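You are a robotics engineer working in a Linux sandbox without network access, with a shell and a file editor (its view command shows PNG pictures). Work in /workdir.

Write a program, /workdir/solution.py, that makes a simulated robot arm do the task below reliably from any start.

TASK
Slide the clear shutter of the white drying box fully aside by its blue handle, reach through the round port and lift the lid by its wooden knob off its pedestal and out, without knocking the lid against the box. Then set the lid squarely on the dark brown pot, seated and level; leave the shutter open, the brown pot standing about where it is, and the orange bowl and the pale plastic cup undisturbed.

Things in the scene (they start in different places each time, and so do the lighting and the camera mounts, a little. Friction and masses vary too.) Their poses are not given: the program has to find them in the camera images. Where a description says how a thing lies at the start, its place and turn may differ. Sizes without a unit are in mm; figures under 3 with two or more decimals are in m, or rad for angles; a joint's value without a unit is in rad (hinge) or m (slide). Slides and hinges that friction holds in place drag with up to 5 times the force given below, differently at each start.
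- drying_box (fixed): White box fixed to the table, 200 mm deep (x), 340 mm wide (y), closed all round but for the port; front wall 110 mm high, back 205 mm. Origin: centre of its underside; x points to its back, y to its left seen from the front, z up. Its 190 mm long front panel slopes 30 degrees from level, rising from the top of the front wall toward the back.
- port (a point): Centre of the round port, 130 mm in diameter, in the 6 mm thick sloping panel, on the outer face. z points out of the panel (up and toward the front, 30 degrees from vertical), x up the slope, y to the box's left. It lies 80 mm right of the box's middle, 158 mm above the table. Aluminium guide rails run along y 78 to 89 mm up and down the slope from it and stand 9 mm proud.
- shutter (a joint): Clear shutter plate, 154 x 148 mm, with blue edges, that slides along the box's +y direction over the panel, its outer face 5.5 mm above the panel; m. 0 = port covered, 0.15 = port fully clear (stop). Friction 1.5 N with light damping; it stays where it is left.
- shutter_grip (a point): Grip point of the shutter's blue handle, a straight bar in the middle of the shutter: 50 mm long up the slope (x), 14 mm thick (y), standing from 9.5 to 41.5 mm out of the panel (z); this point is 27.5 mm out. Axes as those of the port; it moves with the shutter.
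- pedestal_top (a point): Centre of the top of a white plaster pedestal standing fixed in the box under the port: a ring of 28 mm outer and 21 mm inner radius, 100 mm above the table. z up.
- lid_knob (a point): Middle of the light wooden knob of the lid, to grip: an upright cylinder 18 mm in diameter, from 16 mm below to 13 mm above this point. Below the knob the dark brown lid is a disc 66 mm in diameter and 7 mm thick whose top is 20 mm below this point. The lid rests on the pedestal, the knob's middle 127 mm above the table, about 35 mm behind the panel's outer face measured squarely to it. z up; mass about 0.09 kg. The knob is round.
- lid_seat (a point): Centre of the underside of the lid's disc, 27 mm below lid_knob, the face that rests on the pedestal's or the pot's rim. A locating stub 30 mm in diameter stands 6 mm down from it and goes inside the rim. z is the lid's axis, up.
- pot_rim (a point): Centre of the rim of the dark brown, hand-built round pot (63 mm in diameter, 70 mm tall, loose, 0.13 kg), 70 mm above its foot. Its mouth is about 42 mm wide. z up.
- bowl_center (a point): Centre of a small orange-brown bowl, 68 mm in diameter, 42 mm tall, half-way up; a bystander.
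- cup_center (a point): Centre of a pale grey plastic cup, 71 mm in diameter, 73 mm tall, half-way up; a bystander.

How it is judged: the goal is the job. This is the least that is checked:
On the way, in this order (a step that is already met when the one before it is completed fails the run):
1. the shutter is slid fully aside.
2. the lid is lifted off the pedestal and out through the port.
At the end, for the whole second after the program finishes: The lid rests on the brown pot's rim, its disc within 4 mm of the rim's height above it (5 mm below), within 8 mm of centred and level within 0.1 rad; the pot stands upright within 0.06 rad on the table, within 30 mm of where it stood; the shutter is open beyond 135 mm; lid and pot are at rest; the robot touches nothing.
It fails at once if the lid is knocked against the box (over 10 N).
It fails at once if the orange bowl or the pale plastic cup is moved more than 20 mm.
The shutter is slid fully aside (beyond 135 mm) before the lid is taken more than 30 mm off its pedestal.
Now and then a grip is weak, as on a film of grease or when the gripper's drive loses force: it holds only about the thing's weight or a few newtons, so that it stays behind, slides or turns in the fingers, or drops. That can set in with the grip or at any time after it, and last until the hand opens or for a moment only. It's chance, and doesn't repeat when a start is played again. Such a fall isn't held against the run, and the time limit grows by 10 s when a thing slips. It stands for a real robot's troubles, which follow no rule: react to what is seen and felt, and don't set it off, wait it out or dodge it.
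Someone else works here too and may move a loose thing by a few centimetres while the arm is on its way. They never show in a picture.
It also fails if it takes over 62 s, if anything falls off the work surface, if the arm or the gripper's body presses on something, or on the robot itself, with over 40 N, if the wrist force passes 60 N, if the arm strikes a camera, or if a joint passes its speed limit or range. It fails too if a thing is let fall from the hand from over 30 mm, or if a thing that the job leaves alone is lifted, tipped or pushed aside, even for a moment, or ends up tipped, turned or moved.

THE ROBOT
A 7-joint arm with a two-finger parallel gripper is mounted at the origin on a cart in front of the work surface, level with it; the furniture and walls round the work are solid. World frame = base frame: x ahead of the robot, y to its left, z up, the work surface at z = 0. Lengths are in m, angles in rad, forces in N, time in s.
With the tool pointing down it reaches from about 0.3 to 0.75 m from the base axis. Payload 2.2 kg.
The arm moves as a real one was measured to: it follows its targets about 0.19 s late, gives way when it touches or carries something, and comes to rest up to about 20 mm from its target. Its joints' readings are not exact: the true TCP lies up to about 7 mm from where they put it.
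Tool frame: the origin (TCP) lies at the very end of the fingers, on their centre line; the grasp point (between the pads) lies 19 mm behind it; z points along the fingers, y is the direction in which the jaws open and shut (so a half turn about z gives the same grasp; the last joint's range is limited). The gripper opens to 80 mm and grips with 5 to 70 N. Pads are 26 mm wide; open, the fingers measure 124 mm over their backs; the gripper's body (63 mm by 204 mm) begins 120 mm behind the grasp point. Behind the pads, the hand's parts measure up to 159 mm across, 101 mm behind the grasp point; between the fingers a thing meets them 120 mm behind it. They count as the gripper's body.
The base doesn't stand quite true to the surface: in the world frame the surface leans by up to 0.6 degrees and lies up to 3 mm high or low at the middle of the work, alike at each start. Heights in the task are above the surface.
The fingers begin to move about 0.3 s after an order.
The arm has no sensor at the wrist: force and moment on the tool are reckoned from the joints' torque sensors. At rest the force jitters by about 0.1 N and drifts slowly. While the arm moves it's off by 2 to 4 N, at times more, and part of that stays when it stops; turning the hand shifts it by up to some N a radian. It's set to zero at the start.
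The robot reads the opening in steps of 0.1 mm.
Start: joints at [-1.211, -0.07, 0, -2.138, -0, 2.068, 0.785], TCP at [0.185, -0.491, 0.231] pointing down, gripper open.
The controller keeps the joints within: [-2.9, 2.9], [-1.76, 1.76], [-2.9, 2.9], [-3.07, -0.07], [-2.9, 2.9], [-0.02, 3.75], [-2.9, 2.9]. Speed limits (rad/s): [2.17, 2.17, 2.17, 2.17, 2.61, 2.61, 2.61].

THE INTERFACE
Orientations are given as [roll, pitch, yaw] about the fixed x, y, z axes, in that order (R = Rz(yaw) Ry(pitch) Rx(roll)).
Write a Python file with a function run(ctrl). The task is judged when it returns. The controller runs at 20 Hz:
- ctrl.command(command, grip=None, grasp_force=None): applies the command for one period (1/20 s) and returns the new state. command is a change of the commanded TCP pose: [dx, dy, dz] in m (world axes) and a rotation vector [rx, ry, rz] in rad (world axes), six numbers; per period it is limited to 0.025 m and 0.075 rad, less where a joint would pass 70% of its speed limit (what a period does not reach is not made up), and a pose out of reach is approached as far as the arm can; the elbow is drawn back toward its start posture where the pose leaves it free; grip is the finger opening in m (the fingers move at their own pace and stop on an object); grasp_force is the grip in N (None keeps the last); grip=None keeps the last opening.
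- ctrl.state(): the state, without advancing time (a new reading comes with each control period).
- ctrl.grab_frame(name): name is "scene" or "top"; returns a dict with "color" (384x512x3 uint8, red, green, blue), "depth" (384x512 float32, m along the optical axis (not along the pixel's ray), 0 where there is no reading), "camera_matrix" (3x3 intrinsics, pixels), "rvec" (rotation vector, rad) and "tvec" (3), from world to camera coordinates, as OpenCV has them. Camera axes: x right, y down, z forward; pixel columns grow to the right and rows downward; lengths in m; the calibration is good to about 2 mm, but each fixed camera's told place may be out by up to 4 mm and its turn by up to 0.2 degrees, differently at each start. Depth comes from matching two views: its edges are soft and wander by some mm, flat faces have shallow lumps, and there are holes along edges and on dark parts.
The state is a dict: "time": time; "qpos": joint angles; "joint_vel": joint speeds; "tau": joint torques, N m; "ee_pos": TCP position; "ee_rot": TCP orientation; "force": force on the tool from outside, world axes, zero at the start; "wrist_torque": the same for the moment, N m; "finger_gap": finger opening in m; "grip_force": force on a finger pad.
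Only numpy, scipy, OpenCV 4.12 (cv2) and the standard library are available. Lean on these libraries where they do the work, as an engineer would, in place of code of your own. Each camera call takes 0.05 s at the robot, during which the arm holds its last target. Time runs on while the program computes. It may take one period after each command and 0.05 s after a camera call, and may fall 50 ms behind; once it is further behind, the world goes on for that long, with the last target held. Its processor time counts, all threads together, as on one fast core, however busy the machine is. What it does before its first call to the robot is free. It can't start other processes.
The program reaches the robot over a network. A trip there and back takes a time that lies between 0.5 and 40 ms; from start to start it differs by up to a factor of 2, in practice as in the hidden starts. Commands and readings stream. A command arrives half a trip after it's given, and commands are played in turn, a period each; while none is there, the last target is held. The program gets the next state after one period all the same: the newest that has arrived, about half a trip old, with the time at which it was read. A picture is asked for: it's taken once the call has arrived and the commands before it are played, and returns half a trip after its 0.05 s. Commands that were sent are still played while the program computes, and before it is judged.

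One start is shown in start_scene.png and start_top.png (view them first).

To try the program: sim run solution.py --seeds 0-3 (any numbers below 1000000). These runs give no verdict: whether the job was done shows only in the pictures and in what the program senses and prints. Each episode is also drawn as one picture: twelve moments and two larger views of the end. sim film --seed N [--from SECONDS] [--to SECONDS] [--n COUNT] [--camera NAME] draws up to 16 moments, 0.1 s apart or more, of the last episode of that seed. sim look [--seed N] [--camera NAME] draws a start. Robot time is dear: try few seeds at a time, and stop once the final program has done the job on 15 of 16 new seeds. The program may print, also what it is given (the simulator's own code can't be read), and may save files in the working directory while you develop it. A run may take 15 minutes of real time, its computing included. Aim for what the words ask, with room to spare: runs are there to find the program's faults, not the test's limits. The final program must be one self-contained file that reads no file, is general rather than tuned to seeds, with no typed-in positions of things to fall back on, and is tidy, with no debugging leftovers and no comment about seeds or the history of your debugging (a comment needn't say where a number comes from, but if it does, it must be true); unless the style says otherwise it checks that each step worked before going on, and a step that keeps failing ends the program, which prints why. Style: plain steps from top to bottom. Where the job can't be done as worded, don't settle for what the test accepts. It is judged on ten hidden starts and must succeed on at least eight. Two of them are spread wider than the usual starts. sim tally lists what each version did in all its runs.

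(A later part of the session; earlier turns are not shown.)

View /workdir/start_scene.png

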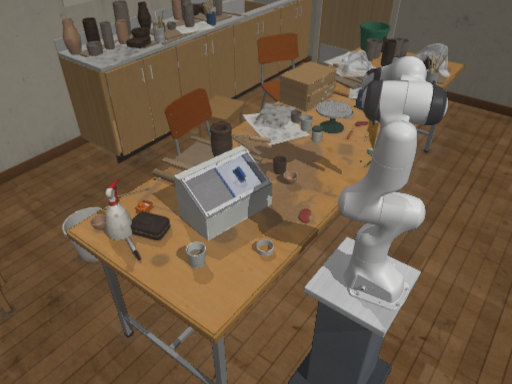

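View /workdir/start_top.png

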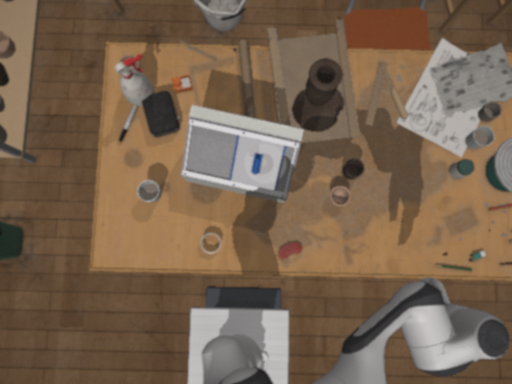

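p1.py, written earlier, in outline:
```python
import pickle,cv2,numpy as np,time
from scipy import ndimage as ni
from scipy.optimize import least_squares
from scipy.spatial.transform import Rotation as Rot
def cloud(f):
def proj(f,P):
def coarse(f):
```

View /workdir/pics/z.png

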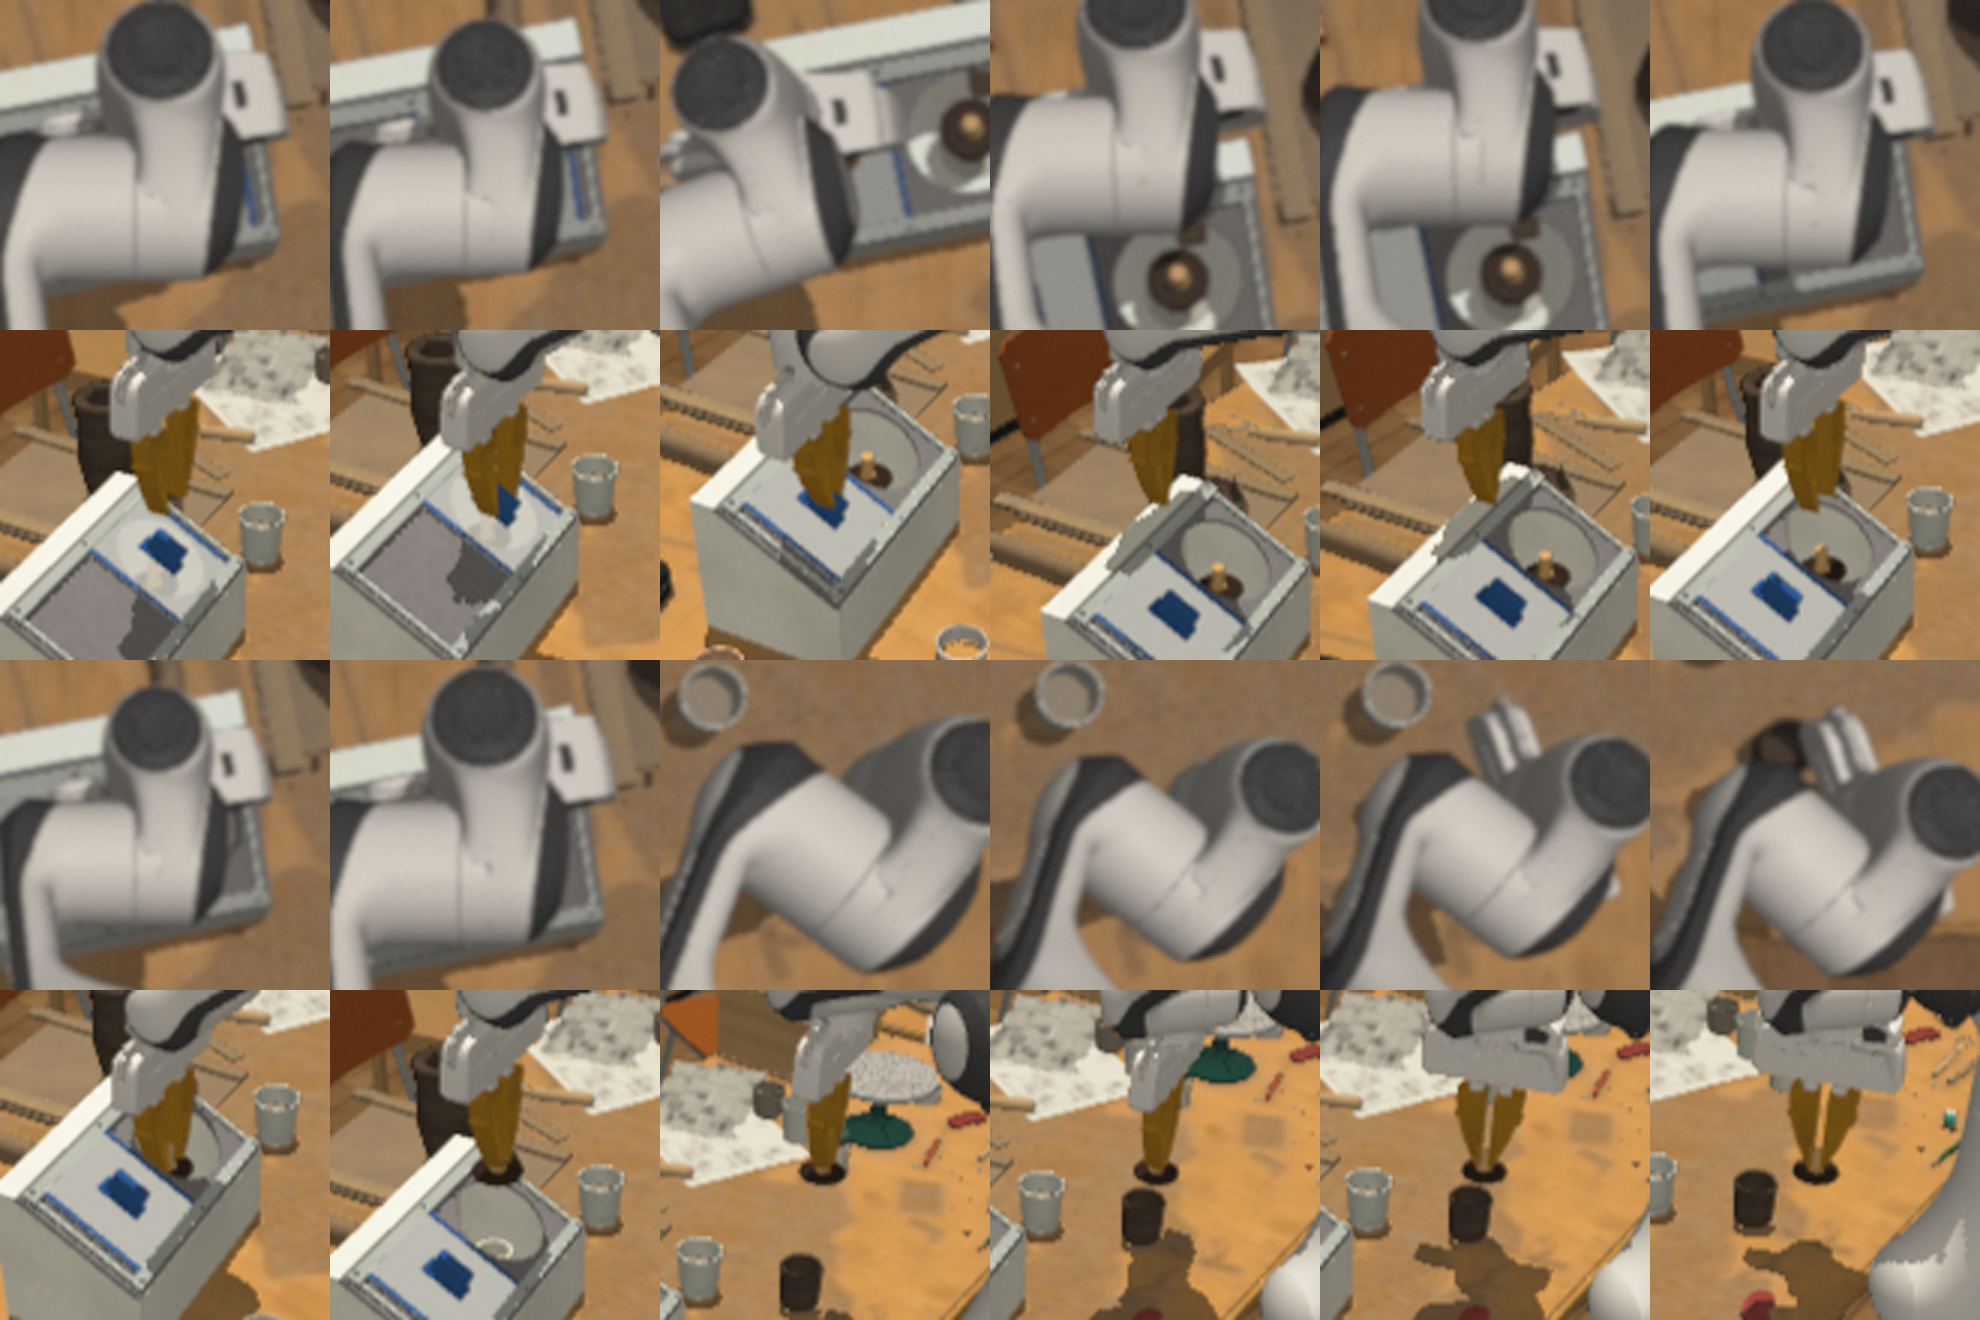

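```bash
cd /workdir; cat > v3.py <<'E'
from p1 import *
def crop(f,p,h=20):
    c=proj(f,np.array(p)).round().astype(int)-h
    return cv2.resize(cv2.convertScaleAbs(f['color'][c[1]:c[1]+2*h,c[0]:c[0]+2*h,::-1].copy(),alpha=1.3),None,fx=6,fy=6,interpolation=cv2.INTER_NEAREST)
r=[[],[],[],[]]
for i in range(8):
    D=pickle.load(open(f'data/s{i}.pkl','rb'));f=D['top'][0];P=cloud(f)
    w=(P[...,0]>.3)&(P[...,0]<.7)&(abs(P[...,1])<.5)
    m=(P[...,2]>.045)&(P[...,2]<.09)&(f['color'][...,0]<75)&w
    lab,n=ni.label(ni.binary_opening(m));k=np.bincount(lab[lab>0]).argmax();p=P[lab==k].mean(0);print(p,(lab==k).sum(),np.percentile(f['color'][lab==k],[50,95],axis=0).ravel(),np.median(f['color'][w&(abs(P[...,2])<.02)],axis=0));p[2]=.04
    r[0].append(crop(f,p));r[1].append(crop(D['scene'][0],p))
L,F=pickle.load(open('data/ex.pkl','rb'))
for k in 'bcdefghj': r[2].append(crop(F[k]['scene'],F[k]['s']['ee_pos']))
lid=bw([.5865,.0665,.178],[0,-.08,.107])
for k,n in [(k,n) for k in 'cde' for n in('top','scene')]: r[3].append(crop(F[k][n],lid))
for k in 'kl': r[3].append(crop(F[k]['scene'],F[k]['s']['ee_pos']))
cv2.imwrite('pics/z.png',np.vstack([np.hstack(x) for x in r]))
f=F['d']['top'];u,v=proj(f,lid).astype(int);print(f['color'][v-2,u-15:u+16].T)
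f=F['f']['scene'];u,v=proj(f,F['f']['s']['ee_pos']).astype(int);print(f['color'][v-5,u-12:u+12].T)
E
python3 v3.py
```

View /workdir/pics/z.png

```text
[0.52426449 0.41129444 0.05811821] 62 [36.5  32.   28.5  59.   48.   38.95] [170. 130.  89.]
[ 0.46107956 -0.36765777  0.05055647] 8 [43.5  35.5  30.5  68.3  55.3  42.65] [161. 122.  82.]
Traceback (most recent call last):
  File "/workdir/v3.py", line 10, in <module>
    lab,n=ni.label(ni.binary_opening(m));k=np.bincount(lab[lab>0]).argmax();p=P[lab==k].mean(0);print(p,(lab==k).sum(),np.percentile(f['color'][lab==k],[50,95],axis=0).ravel(),np.median(f['color'][w&(abs(P[...,2])<.02)],axis=0));p[2]=.04
                                           ~~~~~~~~~~~~~~~~~~~~~~~~~~~~~~^^
ValueError: attempt to get argmax of an empty sequence
```

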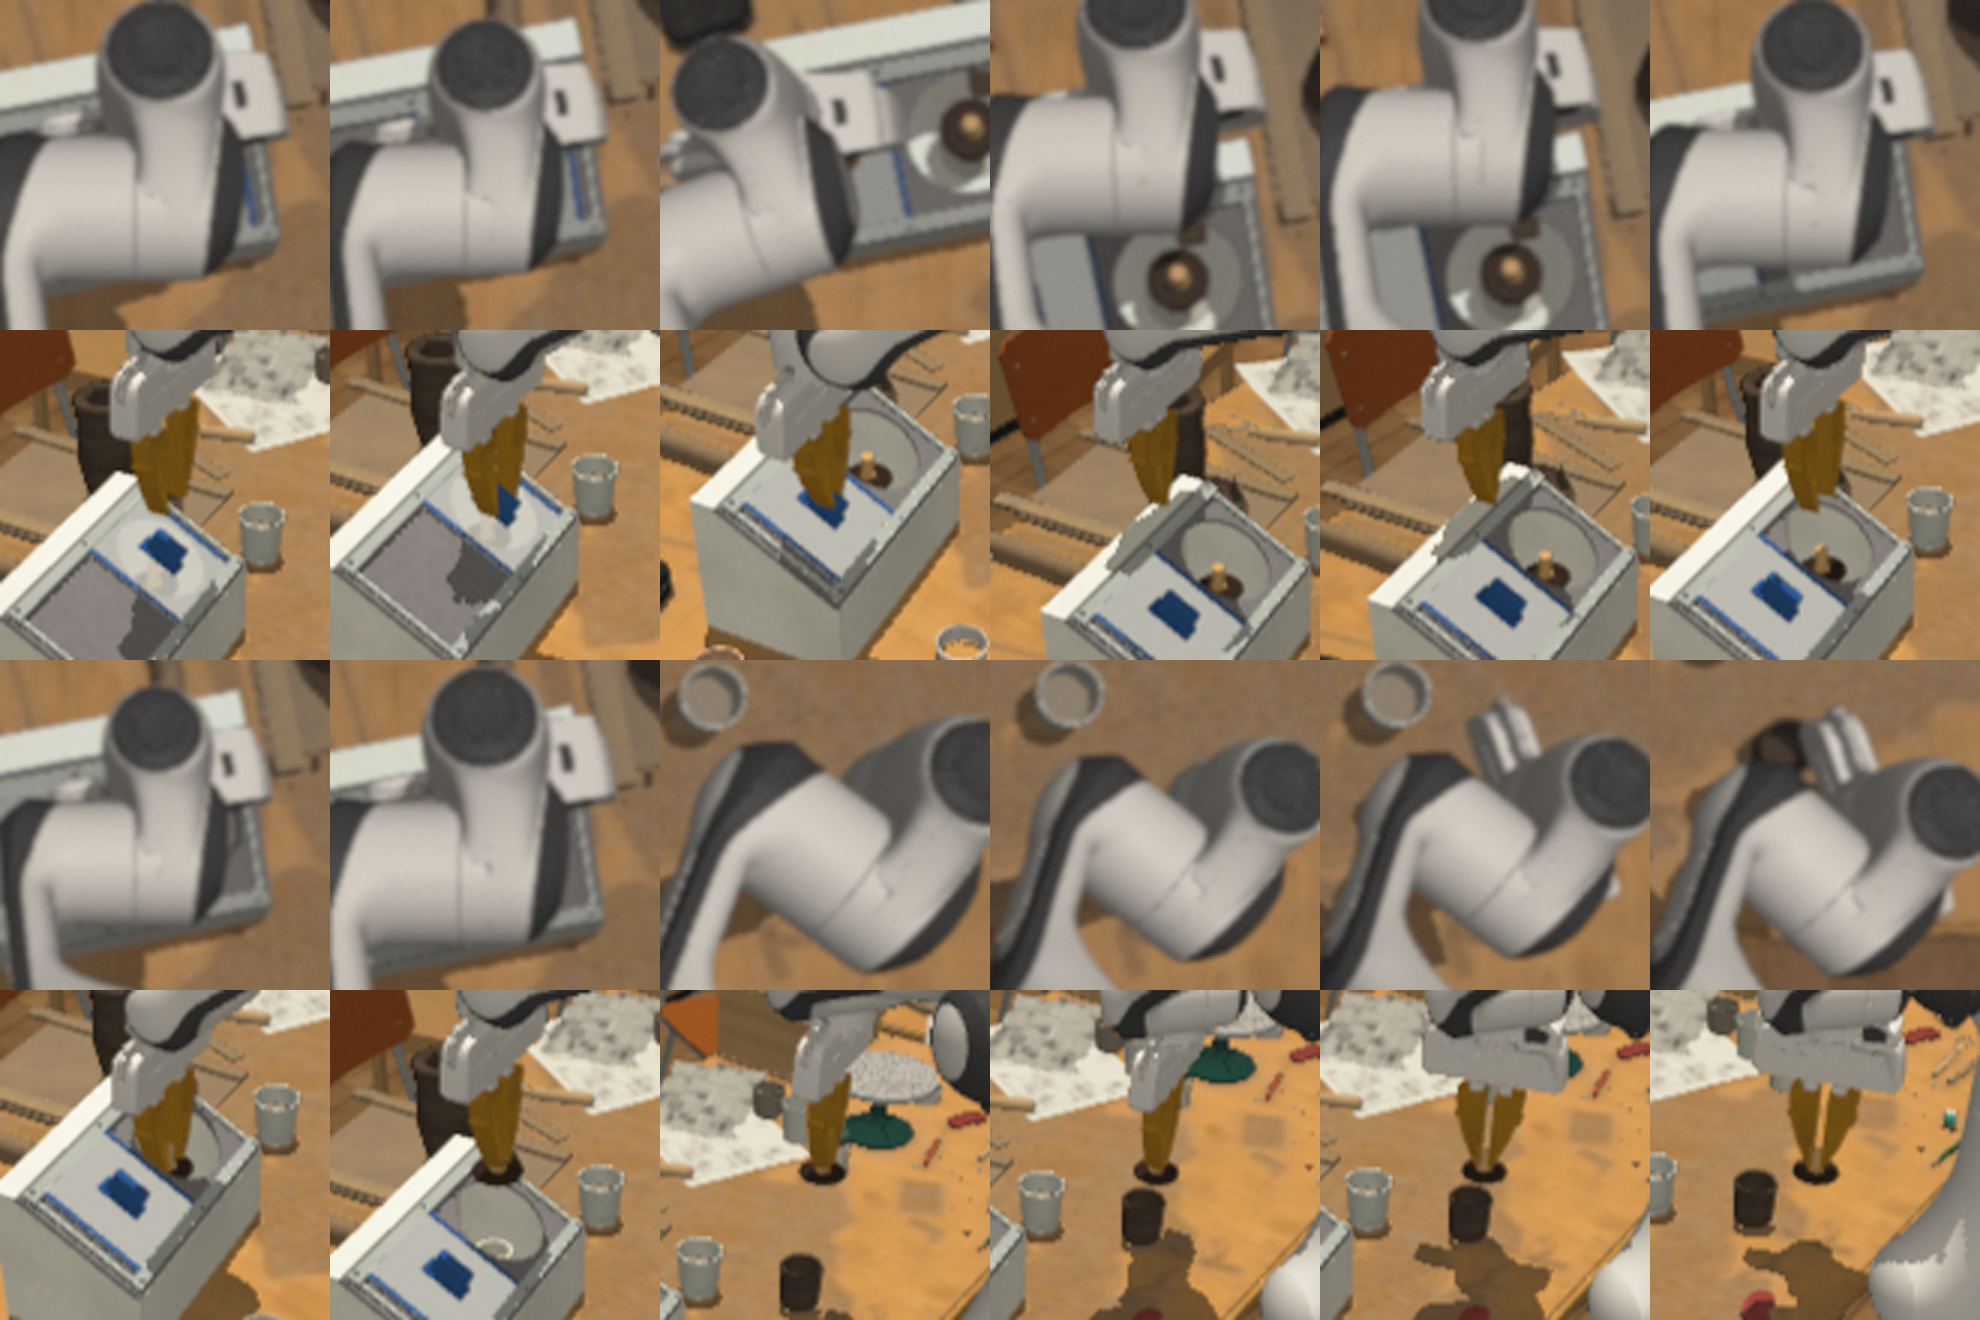

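```bash
cd /workdir; sed -i 's/P\[...,2\]>.045/P[...,2]>.02/; s/P\[...,0\]<.7)/P[...,0]<.68)/; s/ni.binary_opening(m)/ni.binary_opening(m,iterations=3)/' v3.py; python3 v3.py
```

View /workdir/pics/z.png

```text
[0.52932622 0.40934602 0.04836914] 98 [37.   32.   28.   59.   48.   38.15] [170. 130.  89.]
Traceback (most recent call last):
  File "/workdir/v3.py", line 10, in <module>
    lab,n=ni.label(ni.binary_opening(m,iterations=3));k=np.bincount(lab[lab>0]).argmax();p=P[lab==k].mean(0);print(p,(lab==k).sum(),np.percentile(f['color'][lab==k],[50,95],axis=0).ravel(),np.median(f['color'][w&(abs(P[...,2])<.02)],axis=0));p[2]=.04
                                                        ~~~~~~~~~~~~~~~~~~~~~~~~~~~~~~^^
ValueError: attempt to get argmax of an empty sequence
```

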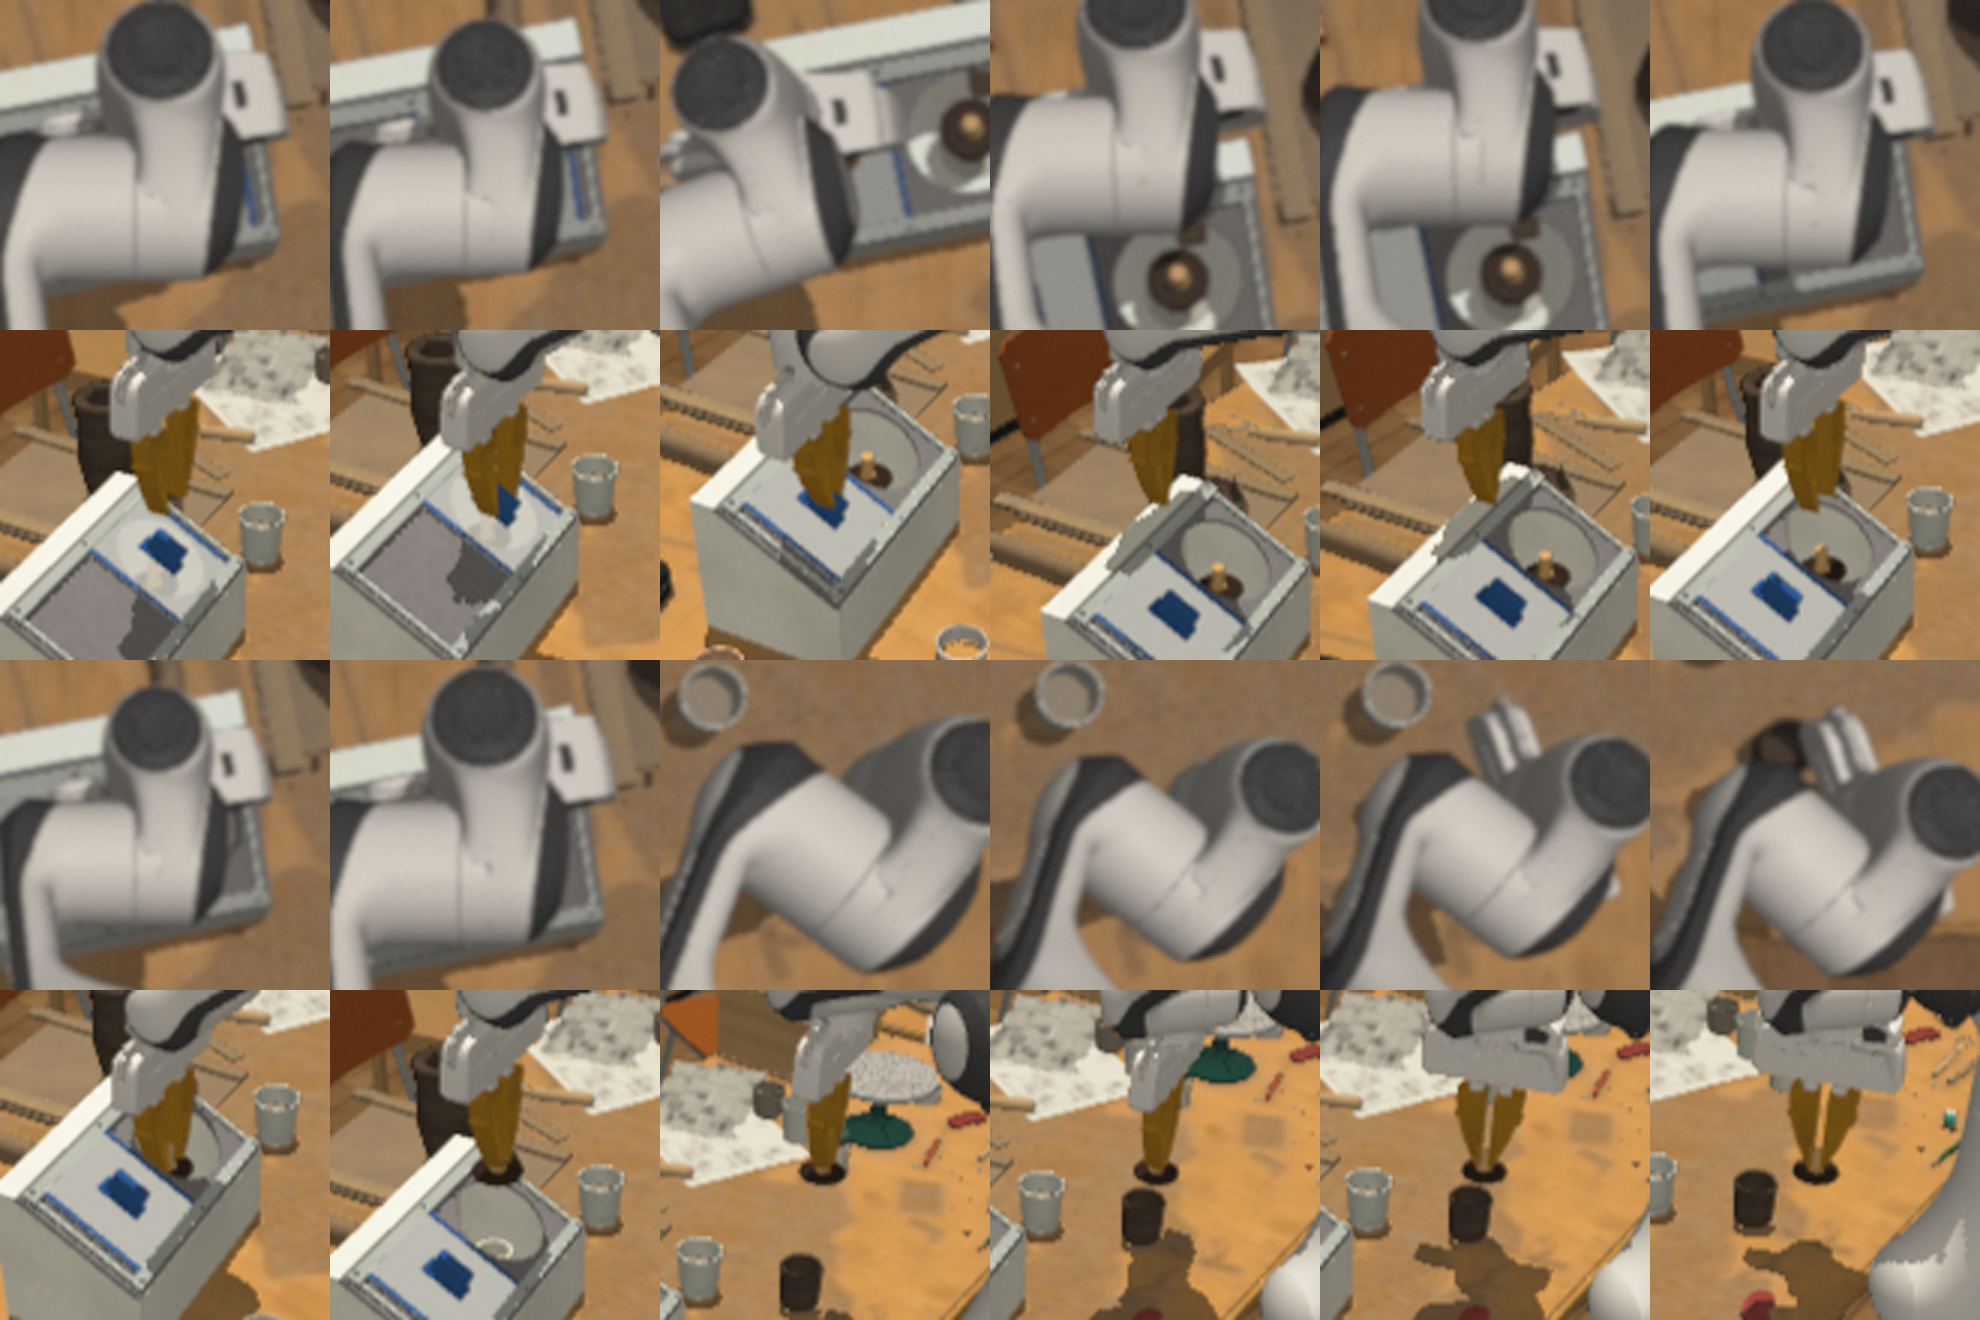

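```bash
cd /workdir; python3 - <<'E'
s=open('v3.py').read()
a=s.index("    w=(P");b=s.index("    r[0].append")
s=s[:a]+'''    Q=cloud(dict(f,depth=np.ones_like(f['depth'])));o=-cv2.Rodrigues(f['rvec'])[0].T@f['tvec'];Q=o+(Q-o)*((.04-o[2])/(Q[...,2:]-o[2]))
    w=(Q[...,0]>.33)&(Q[...,0]<.68)&(abs(Q[...,1])<.48)
    g=cv2.blur(f['color'][...,0].astype('f4'),(15,15));g[~w]=999;v,u=np.unravel_index(g.argmin(),g.shape);p=Q[v,u]
    z=P[v-7:v+8,u-7:u+8,2];print(p.round(3),g.min(),np.isfinite(z).mean().round(2),np.nanpercentile(z,[10,50,90]).round(3),np.median(f['color'][w],axis=0))
'''+s[b:]
open('v3.py','w').write(s.replace('pics/z.png','pics/crops.png'))
E
python3 v3.py
```

```text
[0.525 0.4   0.04 ] 52.18222 0.96 [0.011 0.031 0.062] [160. 128.  91.]
[ 0.461 -0.344  0.04 ] 51.97778 0.91 [0.001 0.01  0.044] [144. 118.  83.]
[ 0.433 -0.246  0.04 ] 51.546665 0.93 [0.001 0.013 0.04 ] [161. 131.  93.]
[0.581 0.319 0.04 ] 59.604443 0.94 [0.001 0.022 0.052] [151. 129.  92.]
[0.477 0.373 0.04 ] 56.724445 0.78 [-0.002  0.01   0.052] [161. 135.  95.]
[ 0.375 -0.273  0.04 ] 60.622223 0.96 [-0.004  0.008  0.034] [160. 131.  92.]
[0.546 0.378 0.04 ] 61.8 0.96 [0.007 0.031 0.053] [143. 118.  85.]
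[ 0.613 -0.319  0.04 ] 49.31111 0.91 [-0.002  0.011  0.042] [137. 115.  81.]
[[126 126 125 123 123 118  99  71  49  46  52  57  65  95 137 167 177 174
  155 119  82  63  62  60  59  70  91 110 121 122 124]
 [124 123 123 121 120 116  96  67  43  36  42  45  52  75 109 132 140 138
  122  95  65  52  51  49  49  62  87 108 118 119 122]
 [115 114 114 112 112 107  88  61  38  31  36  38  42  55  75  90  96  95
   85  68  51  44  43  42  42  55  79 100 109 111 113]]
[[248 247 232 126 101 100 101 102 101  99 109 117 112 106 108 109 108 108
  103  82  51  59  91 138]
 [246 245 227 102  70  69  70  71  69  68  75  81  78  73  75  75  75  76
   72  59  42  48  74 113]
 [233 232 208  66  18  14  15  17  17  16  17  22  17  18  18  19  19  20
   20  25  33  38  57  84]]
```

View /workdir/pics/crops.png

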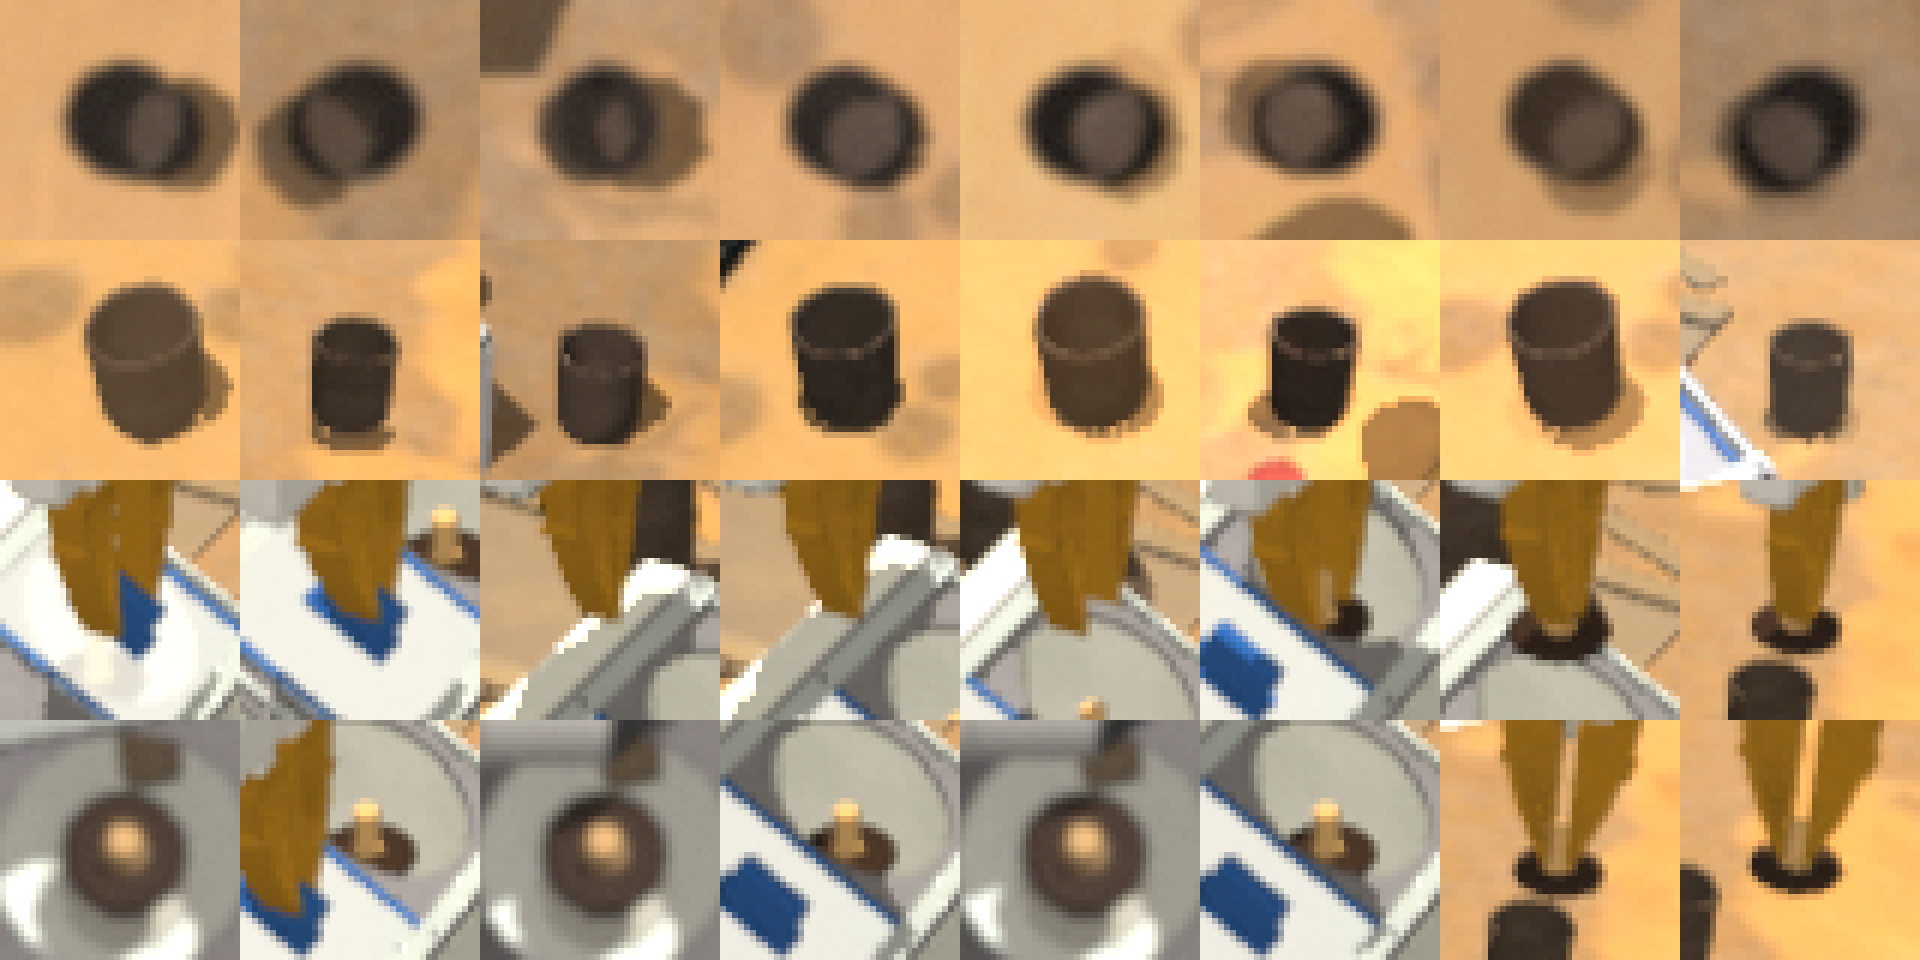

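```bash
cd /workdir; cat > part1.py <<'E'
"""Open the drying box's shutter, take the lid out and seat it on the brown pot.

All positions are in the box's frame (x to its back, y to its left, z up from the
table), in m. The cameras and the arm are each tied to that frame by measurement.
"""
from collections import deque, namedtuple

import cv2
import numpy as np
from scipy import ndimage
from scipy.optimize import least_squares
from scipy.spatial.transform import Rotation

cv2.setNumThreads(1)

X, Y, Z = np.eye(3)
DT = 0.05

SLOPE = np.radians(30)
UPSLOPE = np.array([np.cos(SLOPE), 0, np.sin(SLOPE)])
OUTWARD = np.array([-np.sin(SLOPE), 0, np.cos(SLOPE)])
PORT = np.array([-0.1, -0.08, 0.11]) + 0.095 * UPSLOPE
SHUTTER_STOP = 0.15
PEDESTAL_HEIGHT = 0.1
POT_HEIGHT = 0.07
STUB_LENGTH = 0.006
KNOB_TOP = 0.04     # above the lid's seat, the point that stands for the lid's position
GRASP_HEIGHT = 0.013  # of the fingertips above the lid's seat
OPENING = 0.046     # of the jaws round the handle or the knob


class Failure(Exception):
    """A step cannot be done; the text says why."""


class Slip(Exception):
    """The lid is no longer between the fingers."""


# ---------------------------------------------------------------- shapes

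def rings(*profile):
    """Points on a round body, given as (radius, height) pairs."""
    turn = np.linspace(0, 2 * np.pi, 32, endpoint=False)
    return np.array([(r * np.cos(a), r * np.sin(a), z) for r, z in profile for a in turn])


def fingers(gap):
    """Corners of the fingers' last 50 mm, about the TCP."""
    return np.array([(i * half_width, j * (gap / 2 + thickness), z)
                     for half_width, thickness, z in ((0.010, 0.005, 0), (0.014, 0.02, 0.05))
                     for i in (-1, 1) for j in (-1, 1)])


BOX = np.array([(x, y, z) for y in (-0.17, 0.17)
                for x, z in ((-0.1, 0), (-0.1, 0.11), (0.0645, 0.205), (0.1, 0.205), (0.1, 0))]
               + [PORT + along * UPSLOPE + 0.009 * OUTWARD + (y - PORT[1]) * Y
                  for along in (-0.089, 0.089) for y in (-0.165, 0.165)])
POT = rings((0.026, 0.002), (0.029, 0.02), (0.03, POT_HEIGHT))
LID = rings((0.033, 0), (0.033, 0.007))


def transform(rotvec, shift):
    matrix = np.eye(4)
    matrix[:3, :3] = cv2.Rodrigues(np.asarray(rotvec, float))[0]
    matrix[:3, 3] = shift
    return matrix


def planar(x, y, yaw):
    return transform(yaw * Z, [x, y, 0])


def apply(matrix, points):
    return points @ matrix[:3, :3].T + matrix[:3, 3]


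def level_distance(a, b):
    return np.linalg.norm((a - b)[:2])


# ---------------------------------------------------------------- seeing

class View:
    """One camera picture, working in the frame whose pose in the told world is `origin`."""

    def __init__(self, frame, origin):
        self.red, self.green, self.blue = cv2.split(frame["color"].astype(np.float32) + 1)
        self.depth = np.where(frame["depth"] > 0, frame["depth"], np.nan)
        self.intrinsics = frame["camera_matrix"]
        self.to_camera = transform(frame["rvec"], frame["tvec"]) @ origin
        self.eye = np.linalg.inv(self.to_camera)[:3, 3]

    def project(self, points):
        scaled = apply(self.to_camera, points) @ self.intrinsics.T
        return scaled[..., :2] / scaled[..., 2:]

    def rays(self, rows, cols):
        pixels = np.stack([cols, rows, np.ones_like(cols)], -1)
        return pixels @ (np.linalg.inv(self.intrinsics).T @ self.to_camera[:3, :3])

    def cloud(self):
        return self.eye + self.rays(*np.indices(self.depth.shape)) * self.depth[..., None]

    def on_plane(self, rows, cols, point, normal=Z):
        rays = self.rays(rows, cols)
        return self.eye + rays * ((point - self.eye) @ normal / (rays @ normal))[..., None]

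    def sample(self, image, points):
        pixels = self.project(np.atleast_2d(points))
        return ndimage.map_coordinates(image, pixels.T[::-1], order=0, mode="nearest")


# pose: the fitted numbers; visible: the share of the outline that nothing is known to hide;
# support: the share of that part which lies on an edge in the picture.
Fit = namedtuple("Fit", "pose visible support")


def fit_outline(view, shape, pose, stages, blockers=()):
    """Move the convex body shape(pose) until its outline lies on edges in the picture.

    A stage is (image in which the body is high, search reach in pixels, least edge
    step per pixel). `blockers` are convex bodies that stand in front of this one.
    """
    hulls = [cv2.convexHull(view.project(b).astype(np.float32)) for b in blockers]
    for image, reach, least_step in stages:
        pixels = view.project(shape(pose))
        first = cv2.convexHull(pixels.astype(np.float32), returnPoints=False)[:, 0]
        second = np.roll(first, -1)
        sides = pixels[second] - pixels[first]
        lengths = np.linalg.norm(sides, axis=1)
        ends = np.cumsum(lengths)
        arc = np.arange(0.5, ends[-1])
        side = np.searchsorted(ends, arc)
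        share = ((ends[side] - arc) / lengths[side])[:, None]
        pick = np.eye(len(pixels))
        blend = share * pick[first[side]] + (1 - share) * pick[second[side]]
        normals = (sides[:, ::-1] * [1, -1] / lengths[:, None])[side]
        points = blend @ pixels
        free = np.array([all(cv2.pointPolygonTest(h, tuple(p), True) < -1.5 for h in hulls)
                         for p in points])

        offsets = np.arange(-reach - 1.5, reach + 1.55, 0.1)
        probes = (points[:, None] + offsets[:, None] * normals[:, None]).astype(np.float32)
        profiles = cv2.remap(image, probes, None, cv2.INTER_LINEAR)
        drops = -10 * ndimage.gaussian_filter1d(profiles, 5, axis=1, order=1)[:, 15:-15]
        edges = points + offsets[15:-15][drops.argmax(1), None] * normals
        use = free & (drops.max(1) > least_step)
        if use.sum() < 10:
            return Fit(pose, free.mean(), 0.0)

        def misses(trial):
            return ((blend @ view.project(shape(trial)) - edges) * normals).sum(1)[use]

        result = least_squares(misses, pose, loss="cauchy", f_scale=reach / 4, x_scale=0.01,
                               ftol=1e-3, max_nfev=15)
        pose = result.x
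    return Fit(pose, free.mean(), (abs(result.fun) < 0.8).sum() / free.sum())


def fit_dark(view, body, guess, blockers=(), reach=4):
    """Fit the pot or the lid near `guess`, keeping its height."""
    by_ratio = -np.log(np.clip(view.red, 30, 110))
    fit = fit_outline(view, lambda xy: body + [*xy, guess[2]], guess[:2],
                      [(by_ratio, reach, 0.06), (by_ratio, 2, 0.06), (-view.red, 1.5, 5)], blockers)
    return fit._replace(pose=np.array([*fit.pose, guess[2]]))


def fit_fingertips(view, guess, gap):
    """Fit the ochre fingers near `guess`, keeping their y."""
    ochre = -np.clip(view.blue - 0.17 * view.red, 0, 60)
    upper_part = fingers(gap + 0.06) + guess + 0.045 * Z
    fit = fit_outline(view, lambda xz: fingers(gap) + [xz[0], guess[1], xz[1]], guess[::2],
                      [(ochre, reach, 6) for reach in (5, 3, 1.5)], [upper_part])
    return fit._replace(pose=np.array([fit.pose[0], guess[1], fit.pose[1]]))


def within_reach(points):
    """Which of these world points lie in the arm's work area."""
    radius = np.hypot(points[..., 0], points[..., 1])
    return (points[..., 0] > 0.25) & (radius > 0.3) & (radius < 0.8)


def find_table(view):
    """The table's lean (a rotation vector) and height, as this camera has them."""
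    points = view.cloud()[::4, ::4]
    points = points[within_reach(points) & (abs(points[..., 2]) < 0.03)]
    terms = np.c_[points[:, :2], np.ones(len(points))]
    slope_x, slope_y, height = least_squares(lambda c: terms @ c - points[:, 2], np.zeros(3),
                                             loss="cauchy", f_scale=0.003).x
    return np.array([[slope_y, -slope_x, 0], height * Z])


def blue_mask(view):
    return (view.blue > 1.5 * view.red + 5) & (view.blue > 1.2 * view.green)


def find_box_roughly(view):
    """(x, y, yaw) of the raised block that bears the blue handle, from the top camera's depth."""
    points = view.cloud()
    raised = (points[..., 2] > 0.09) & (points[..., 2] < 0.25)
    labels, _ = ndimage.label(ndimage.binary_opening(ndimage.binary_fill_holes(raised),
                                                     iterations=2))
    blue = labels[blue_mask(view) & within_reach(points) & (labels > 0)]
    if len(blue) < 30:
        raise Failure("no box with a blue handle is in sight")
    block = points[raised & (labels == np.bincount(blue).argmax())]
    (x, y), (width, length), angle = cv2.minAreaRect(block[:, :2].astype(np.float32))
    angle += 90 if width > length else 0
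    return np.array([x, y, np.radians((angle + 90) % 180 - 90)])


def fit_box(view, guess):
    """(x, y, yaw) of the box, from its grey outline against the warm colours round it."""
    by_ratio = np.clip(view.blue / view.red, 0.55, 0.95)
    stages = [(by_ratio, reach, 0.02) for reach in (9, 5, 3)]
    stages.append((view.blue - 0.55 * view.red, 1.5, 2))
    fit = fit_outline(view, lambda pose: apply(planar(*pose), BOX), guess, stages)
    if fit.support < 0.5:
        raise Failure("the box's outline does not match the picture")
    return fit.pose


def find_shutter(view):
    """How far the shutter is open, from the middle of its handle."""
    solid = ndimage.binary_opening(blue_mask(view), np.ones((4, 4)))
    points = view.on_plane(*np.nonzero(solid), PORT + 0.023 * OUTWARD, OUTWARD) - PORT
    points = points[(abs(points @ UPSLOPE) < 0.05) & (abs(points[:, 1] - SHUTTER_STOP / 2) < 0.12)]
    if len(points) < 40:
        raise Failure("the shutter's handle is not in sight")
    return points[:, 1].mean()


def dark_discs(view, to_world):
    """Pixels (row, column) in the work area that look most like a dark disc of the pot's size."""
    radius = 0.032 * view.intrinsics[0, 0] / (view.eye[2] - POT_HEIGHT)
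    half = int(1.5 * radius)
    r = np.hypot(*np.mgrid[-half:half + 1, -half:half + 1]) / radius
    inside, outside = (r > 0.5) & (r < 0.9), (r > 1.15) & (r < 1.5)
    score = cv2.filter2D(np.log(view.red), -1, outside / outside.sum() - inside / inside.sum())
    rows, cols = np.nonzero((score == cv2.dilate(score, np.ones((half, half)))) & (score > 0.2))
    near = within_reach(apply(to_world, view.on_plane(rows, cols, POT_HEIGHT / 2 * Z)))
    return sorted(zip(rows[near], cols[near]), key=lambda pixel: -score[pixel])[:6]


def heights_round(view, row, col, half):
    rows, cols = np.mgrid[row - half:row + half + 1, col - half:col + half + 1]
    depth = ndimage.map_coordinates(view.depth, [rows, cols], order=0, mode="nearest")
    return view.eye[2] + view.rays(rows, cols)[..., 2] * depth


def shows_knob(view, lid):
    disc = np.median(view.sample(view.red, rings((0.025, 0.007)) + lid))
    return view.sample(view.red, lid + KNOB_TOP * Z)[0] > 1.7 * disc


def find_pot(view, to_world):
    """The foot of the dark, raised thing with the pot's outline in a top view, or None."""
    for row, col in dark_discs(view, to_world):
        if not 0.02 < np.nanpercentile(heights_round(view, row, col, 10), 95) < 0.12:
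            continue
        guess = view.on_plane(row, col, POT_HEIGHT / 2 * Z) * [1, 1, 0]
        fit = fit_dark(view, POT, guess, [BOX])
        wall = np.median(view.sample(view.red, rings((0.022, 0.05)) + fit.pose))
        ground = np.percentile(view.sample(view.red, rings((0.07, 0)) + fit.pose), 75)
        if fit.visible > 0.4 and fit.support > 0.6 and wall < 0.6 * ground:
            return fit.pose
    return None

E
cat > t1.py <<'E'
from part1 import *
import pickle,time
np.set_printoptions(suppress=True,precision=1,linewidth=200,floatmode='fixed')
def survey(D):
    fr={n:D[n][0] for n in('top','scene')}
    table=transform(*np.mean([find_table(View(f,np.eye(4))) for f in fr.values()],0))
    g=find_box_roughly(View(fr['top'],table));P={}
    for n in fr: g=P[n]=fit_box(View(fr[n],table),g)
    return {n:table@planar(*P[n]) for n in fr},table@planar(*np.mean(list(P.values()),0))
if __name__=='__main__':
  for i in range(8):
    D=pickle.load(open(f'data/s{i}.pkl','rb'));t=time.process_time();O,W=survey(D);t1=time.process_time()
    T,S=[View(D[n][0],O[n]) for n in O];p=find_pot(T,W);t2=time.process_time();f=fit_dark(S,POT,p)
    print(i,'%.2f %.2f'%(t1-t,t2-t1),W[2]*1e3,'shut %.1f %.1f'%(find_shutter(T)*1e3,find_shutter(S)*1e3),p*1e3,'%.2f'%fit_dark(T,POT,p).support,(f.pose-p)*1e3,'%.2f'%f.support,[round(float(fit_dark(T,POT,T.on_plane(r,c,.035*Z)*[1,1,0]).support),2) for r,c in dark_discs(T,W)])
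    for V,q in((T,p),(S,f.pose)):
        print('     ',fit_outline(V,lambda a:rings((a[2],.002),(a[3],.02),(a[4],.07))+[a[0],a[1],0]+q,np.array([0,0,.026,.029,.03]),[(-V.red,1.5,5)]*2).pose*1e3,end='')
    print()
  O,W=survey(pickle.load(open('data/s1.pkl','rb')));L,F=pickle.load(open('data/ex.pkl','rb'))
  for k,d in F.items():
    T,S=[View(d[n],O[n]) for n in O];p=apply(np.linalg.inv(W),d['s']['ee_pos']);gap=d['s']['finger_gap'];f=fit_fingertips(S,p-[0,-.004,0],gap)
    print(k,p*1e3,(f.pose-p)*1e3,np.round(f[1:],2)*100,end=' ')
    if k in 'adef':
        sh=lambda a:np.array([(i*w,j*(gap/2+t),z) for w,t,z in((a[2],a[3],0),(a[4],a[5],.05)) for i in(-1,1) for j in(-1,1)])+f.pose+[a[0],0,a[1]]
        print(fit_outline(S,sh,np.array([0,0,.01,.005,.014,.02]),[(-np.clip(S.blue-.17*S.red,0,60),1.5,6)]).pose*1e3,'%.1f'%(find_shutter(S)*1e3),end='')
    if k in 'cde':
        g=fit_dark(T,LID,np.array([0,-.08,.1]));print(g.pose*1e3,g[1:],shows_knob(T,g.pose),end='')
    if k in 'hijkl':
        g=fit_dark(S,LID,p-.015*Z,[fingers(gap)+p]);print((g.pose-p)*1e3,g[1:],end='')
    print()
E
python3 t1.py
```

```text
0 0.09 0.02 [  1.5  10.2 999.9  -3.3] shut 22.9 26.7 [-170.1  374.7    0.0] 0.90 [ 1.0 -1.0  0.0] 0.93 [0.91, 0.34, 0.33, 0.5, 0.19, 0.31]
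      [ 0.2  0.0 25.3 29.4 29.8]      [-1.3  0.4 25.7 31.1 31.6]
1 0.07 0.02 [  8.0   9.0 999.9   0.1] shut 7.5 14.1 [-196.0 -377.3    0.0] 0.94 [-0.7  4.3  0.0] 0.91 [0.95, 0.37, 0.34, 0.65, 0.33, 0.42]
      [   0.1   -1.1 -321.7   30.5   29.1]      [-0.7  1.7 26.9 29.7 31.4]
2 0.06 0.02 [  2.7  11.7 999.9  -2.4] shut 12.5 16.7 [-123.1 -260.0    0.0] 0.90 [0.8 1.7 0.0] 0.97 [0.89, 0.44, 0.54, 0.45, 0.38, 0.54]
      [  2.7  -2.6 172.2  29.0  29.5]      [-0.8  0.7 25.1 30.7 30.8]
3 0.06 0.02 [   4.9    5.2 1000.0   -4.6] shut 11.3 12.4 [  5.5 326.0   0.0] 0.80 [-0.7  2.7  0.0] 0.87 [0.8, 0.36, 0.82, 0.32, 0.42, 0.0]
      [ 0.5 -0.5 27.5 31.0 30.5]      [ 0.3 -0.3 28.7 29.7 31.3]
Traceback (most recent call last):
  File "/workdir/t1.py", line 14, in <module>
    print(i,'%.2f %.2f'%(t1-t,t2-t1),W[2]*1e3,'shut %.1f %.1f'%(find_shutter(T)*1e3,find_shutter(S)*1e3),p*1e3,'%.2f'%fit_dark(T,POT,p).support,(f.pose-p)*1e3,'%.2f'%f.support,[round(float(fit_dark(T,POT,T.on_plane(r,c,.035*Z)*[1,1,0]).support),2) for r,c in dark_discs(T,W)])
                                                                                    ~~~~~~~~~~~~^^^
  File "/workdir/part1.py", line 230, in find_shutter
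    raise Failure("the shutter's handle is not in sight")
part1.Failure: the shutter's handle is not in sight
```

```bash
cd /workdir; cat > t2.py <<'E'
from t1 import *
for i in range(8):
    D=pickle.load(open(f'data/s{i}.pkl','rb'));O,W=survey(D);T,S=[View(D[n][0],O[n]) for n in O];h=PORT+find_shutter(T)*Y+.027*OUTWARD
    print(i,[[np.array([V.sample(c,p)[0] for c in(V.red,V.green,V.blue)]).astype(int).tolist() for p in(h,h+.12*Y,h+.04*Y-.04*UPSLOPE)] for V in(T,S)])
E
python3 t2.py; sed -i 's/(view.blue > 1.5 \* view.red + 5) & (view.blue > 1.2 \* view.green)/(view.blue > 1.25 * view.red + 5) \& (view.blue > 1.12 * view.green)/' part1.py; python3 t1.py | tail -20
```

```text
0 [[[49, 79, 126], [116, 120, 118], [158, 156, 158]], [[57, 74, 107], [140, 146, 144], [177, 175, 173]]]
1 [[[48, 77, 119], [109, 104, 102], [149, 147, 141]], [[30, 58, 94], [136, 129, 126], [196, 193, 182]]]
2 [[[40, 65, 108], [112, 110, 109], [163, 162, 160]], [[29, 59, 106], [126, 127, 127], [178, 177, 175]]]
3 [[[46, 77, 128], [128, 127, 132], [140, 140, 144]], [[19, 41, 72], [144, 148, 153], [145, 146, 147]]]
4 [[[47, 83, 132], [130, 134, 134], [148, 151, 152]], [[53, 68, 94], [157, 162, 161], [169, 171, 165]]]
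5 [[[48, 80, 133], [128, 125, 124], [154, 154, 159]], [[25, 51, 89], [175, 171, 169], [216, 214, 214]]]
6 [[[56, 70, 104], [118, 117, 117], [140, 136, 137]], [[53, 62, 89], [162, 164, 163], [195, 196, 197]]]
7 [[[41, 70, 114], [113, 112, 116], [130, 126, 129]], [[51, 68, 102], [163, 163, 166], [178, 171, 173]]]
4 0.06 0.01 [   3.0    7.9 1000.0   -3.5] shut 11.0 13.8 [-212.0  322.3    0.0] 0.97 [0.4 1.3 0.0] 0.90 [0.99, 0.34, 0.34, 0.68, 0.4, 0.25]
      [-0.1  0.7 25.5 30.4 29.3]      [-0.4  0.1 27.4 30.8 31.1]
5 0.06 0.01 [   5.5    8.3 1000.0   -3.4] shut 10.3 13.9 [-220.7 -321.9    0.0] 0.95 [-1.5 -2.2  0.0] 0.93 [0.95, 0.82, 0.3, 0.52, 0.41, 0.44]
      [ -0.1   0.1 120.8  29.0  30.4]      [-0.4  0.8 25.4 28.7 30.7]
6 0.05 0.01 [   7.2    6.5 1000.0   -0.8] shut 0.9 3.3 [-83.4 371.1   0.0] 1.00 [ 0.5 -0.6  0.0] 1.00 [0.98, 0.39, 0.39, 0.43, 0.26, 0.28]
      [-0.1 -0.1 25.6 29.5 30.1]      [-0.9  0.5 25.7 29.7 31.4]
7 0.06 0.01 [  8.0  10.0 999.9  -2.0] shut 6.5 10.2 [  30.2 -355.2    0.0] 0.83 [-1.8  3.2  0.0] 0.87 [0.86, 0.28, 0.32, 0.85, 0.39, 0.39]
      [ 1.2 -0.4 28.0 31.6 29.4]      [ 0.2  0.1 29.8 29.9 31.1]
a [-34.7 -67.6 258.0] [-4.3  4.0 -0.3] [51.0 77.0] [ 1.2  4.0 10.1  9.6 15.5 23.4] 14.5
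b [-26.4 -71.5 179.0] [-3.2  4.0 -1.8] [51.0 80.0] 
c [-26.6  64.7 177.2] [-3.4  4.0  1.3] [46.0 87.0] [ -5.3 -81.4 100.0] (np.float64(1.0), np.float64(1.0)) True
d [ 82.9 -80.1 224.0] [-1.9  4.0 -1.9] [53.0 91.0] [ 1.9 -1.9 11.9  1.0 21.4 15.3] 155.4[ -5.7 -81.7 100.0] (np.float64(1.0), np.float64(0.9402985074626866)) True
e [ 82.0 -79.0 207.1] [-1.8  4.0 -1.5] [ 49.0 100.0] [ 0.7 -2.4 12.3  1.4 11.8 25.7] 155.4[ -5.5 -81.7 100.0] (np.float64(1.0), np.float64(0.9402985074626866)) True
f [  0.7 -78.6 221.1] [-5.1  4.0  0.8] [50.0 76.0] [ 0.5  3.9 10.2 10.1 17.1 21.5] 154.4
g [ -3.3 -80.2 116.4] [-2.7  4.0  5.4] [44.0 75.0] 
h [-16.0 -77.4 253.6] [-4.1  4.0 -2.4] [55.0 81.0] [ -3.8   8.2 -15.0] (np.float64(0.7608695652173914), np.float64(0.8285714285714286))
i [-213.9 -380.3  251.0] [-0.2  4.0 -5.9] [57.0 80.0] [ -2.8  13.6 -15.0] (np.float64(0.7619047619047619), np.float64(0.875))
j [-207.9 -386.5  136.5] [-2.1  4.0 -5.4] [57.0 83.0] [ -2.6  11.7 -15.0] (np.float64(0.7560975609756098), np.float64(0.8064516129032258))
k [-209.3 -387.8  133.7] [-16.3   4.0   1.2] [62.0 50.0] [ -2.4  10.9 -15.0] (np.float64(0.7560975609756098), np.float64(0.7096774193548387))
l [-284.3 -372.4  137.5] [-24.2   4.0  42.9] [51.0 64.0] [ -2.4  11.4 -15.0] (np.float64(0.7857142857142857), np.float64(0.6666666666666666))
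```

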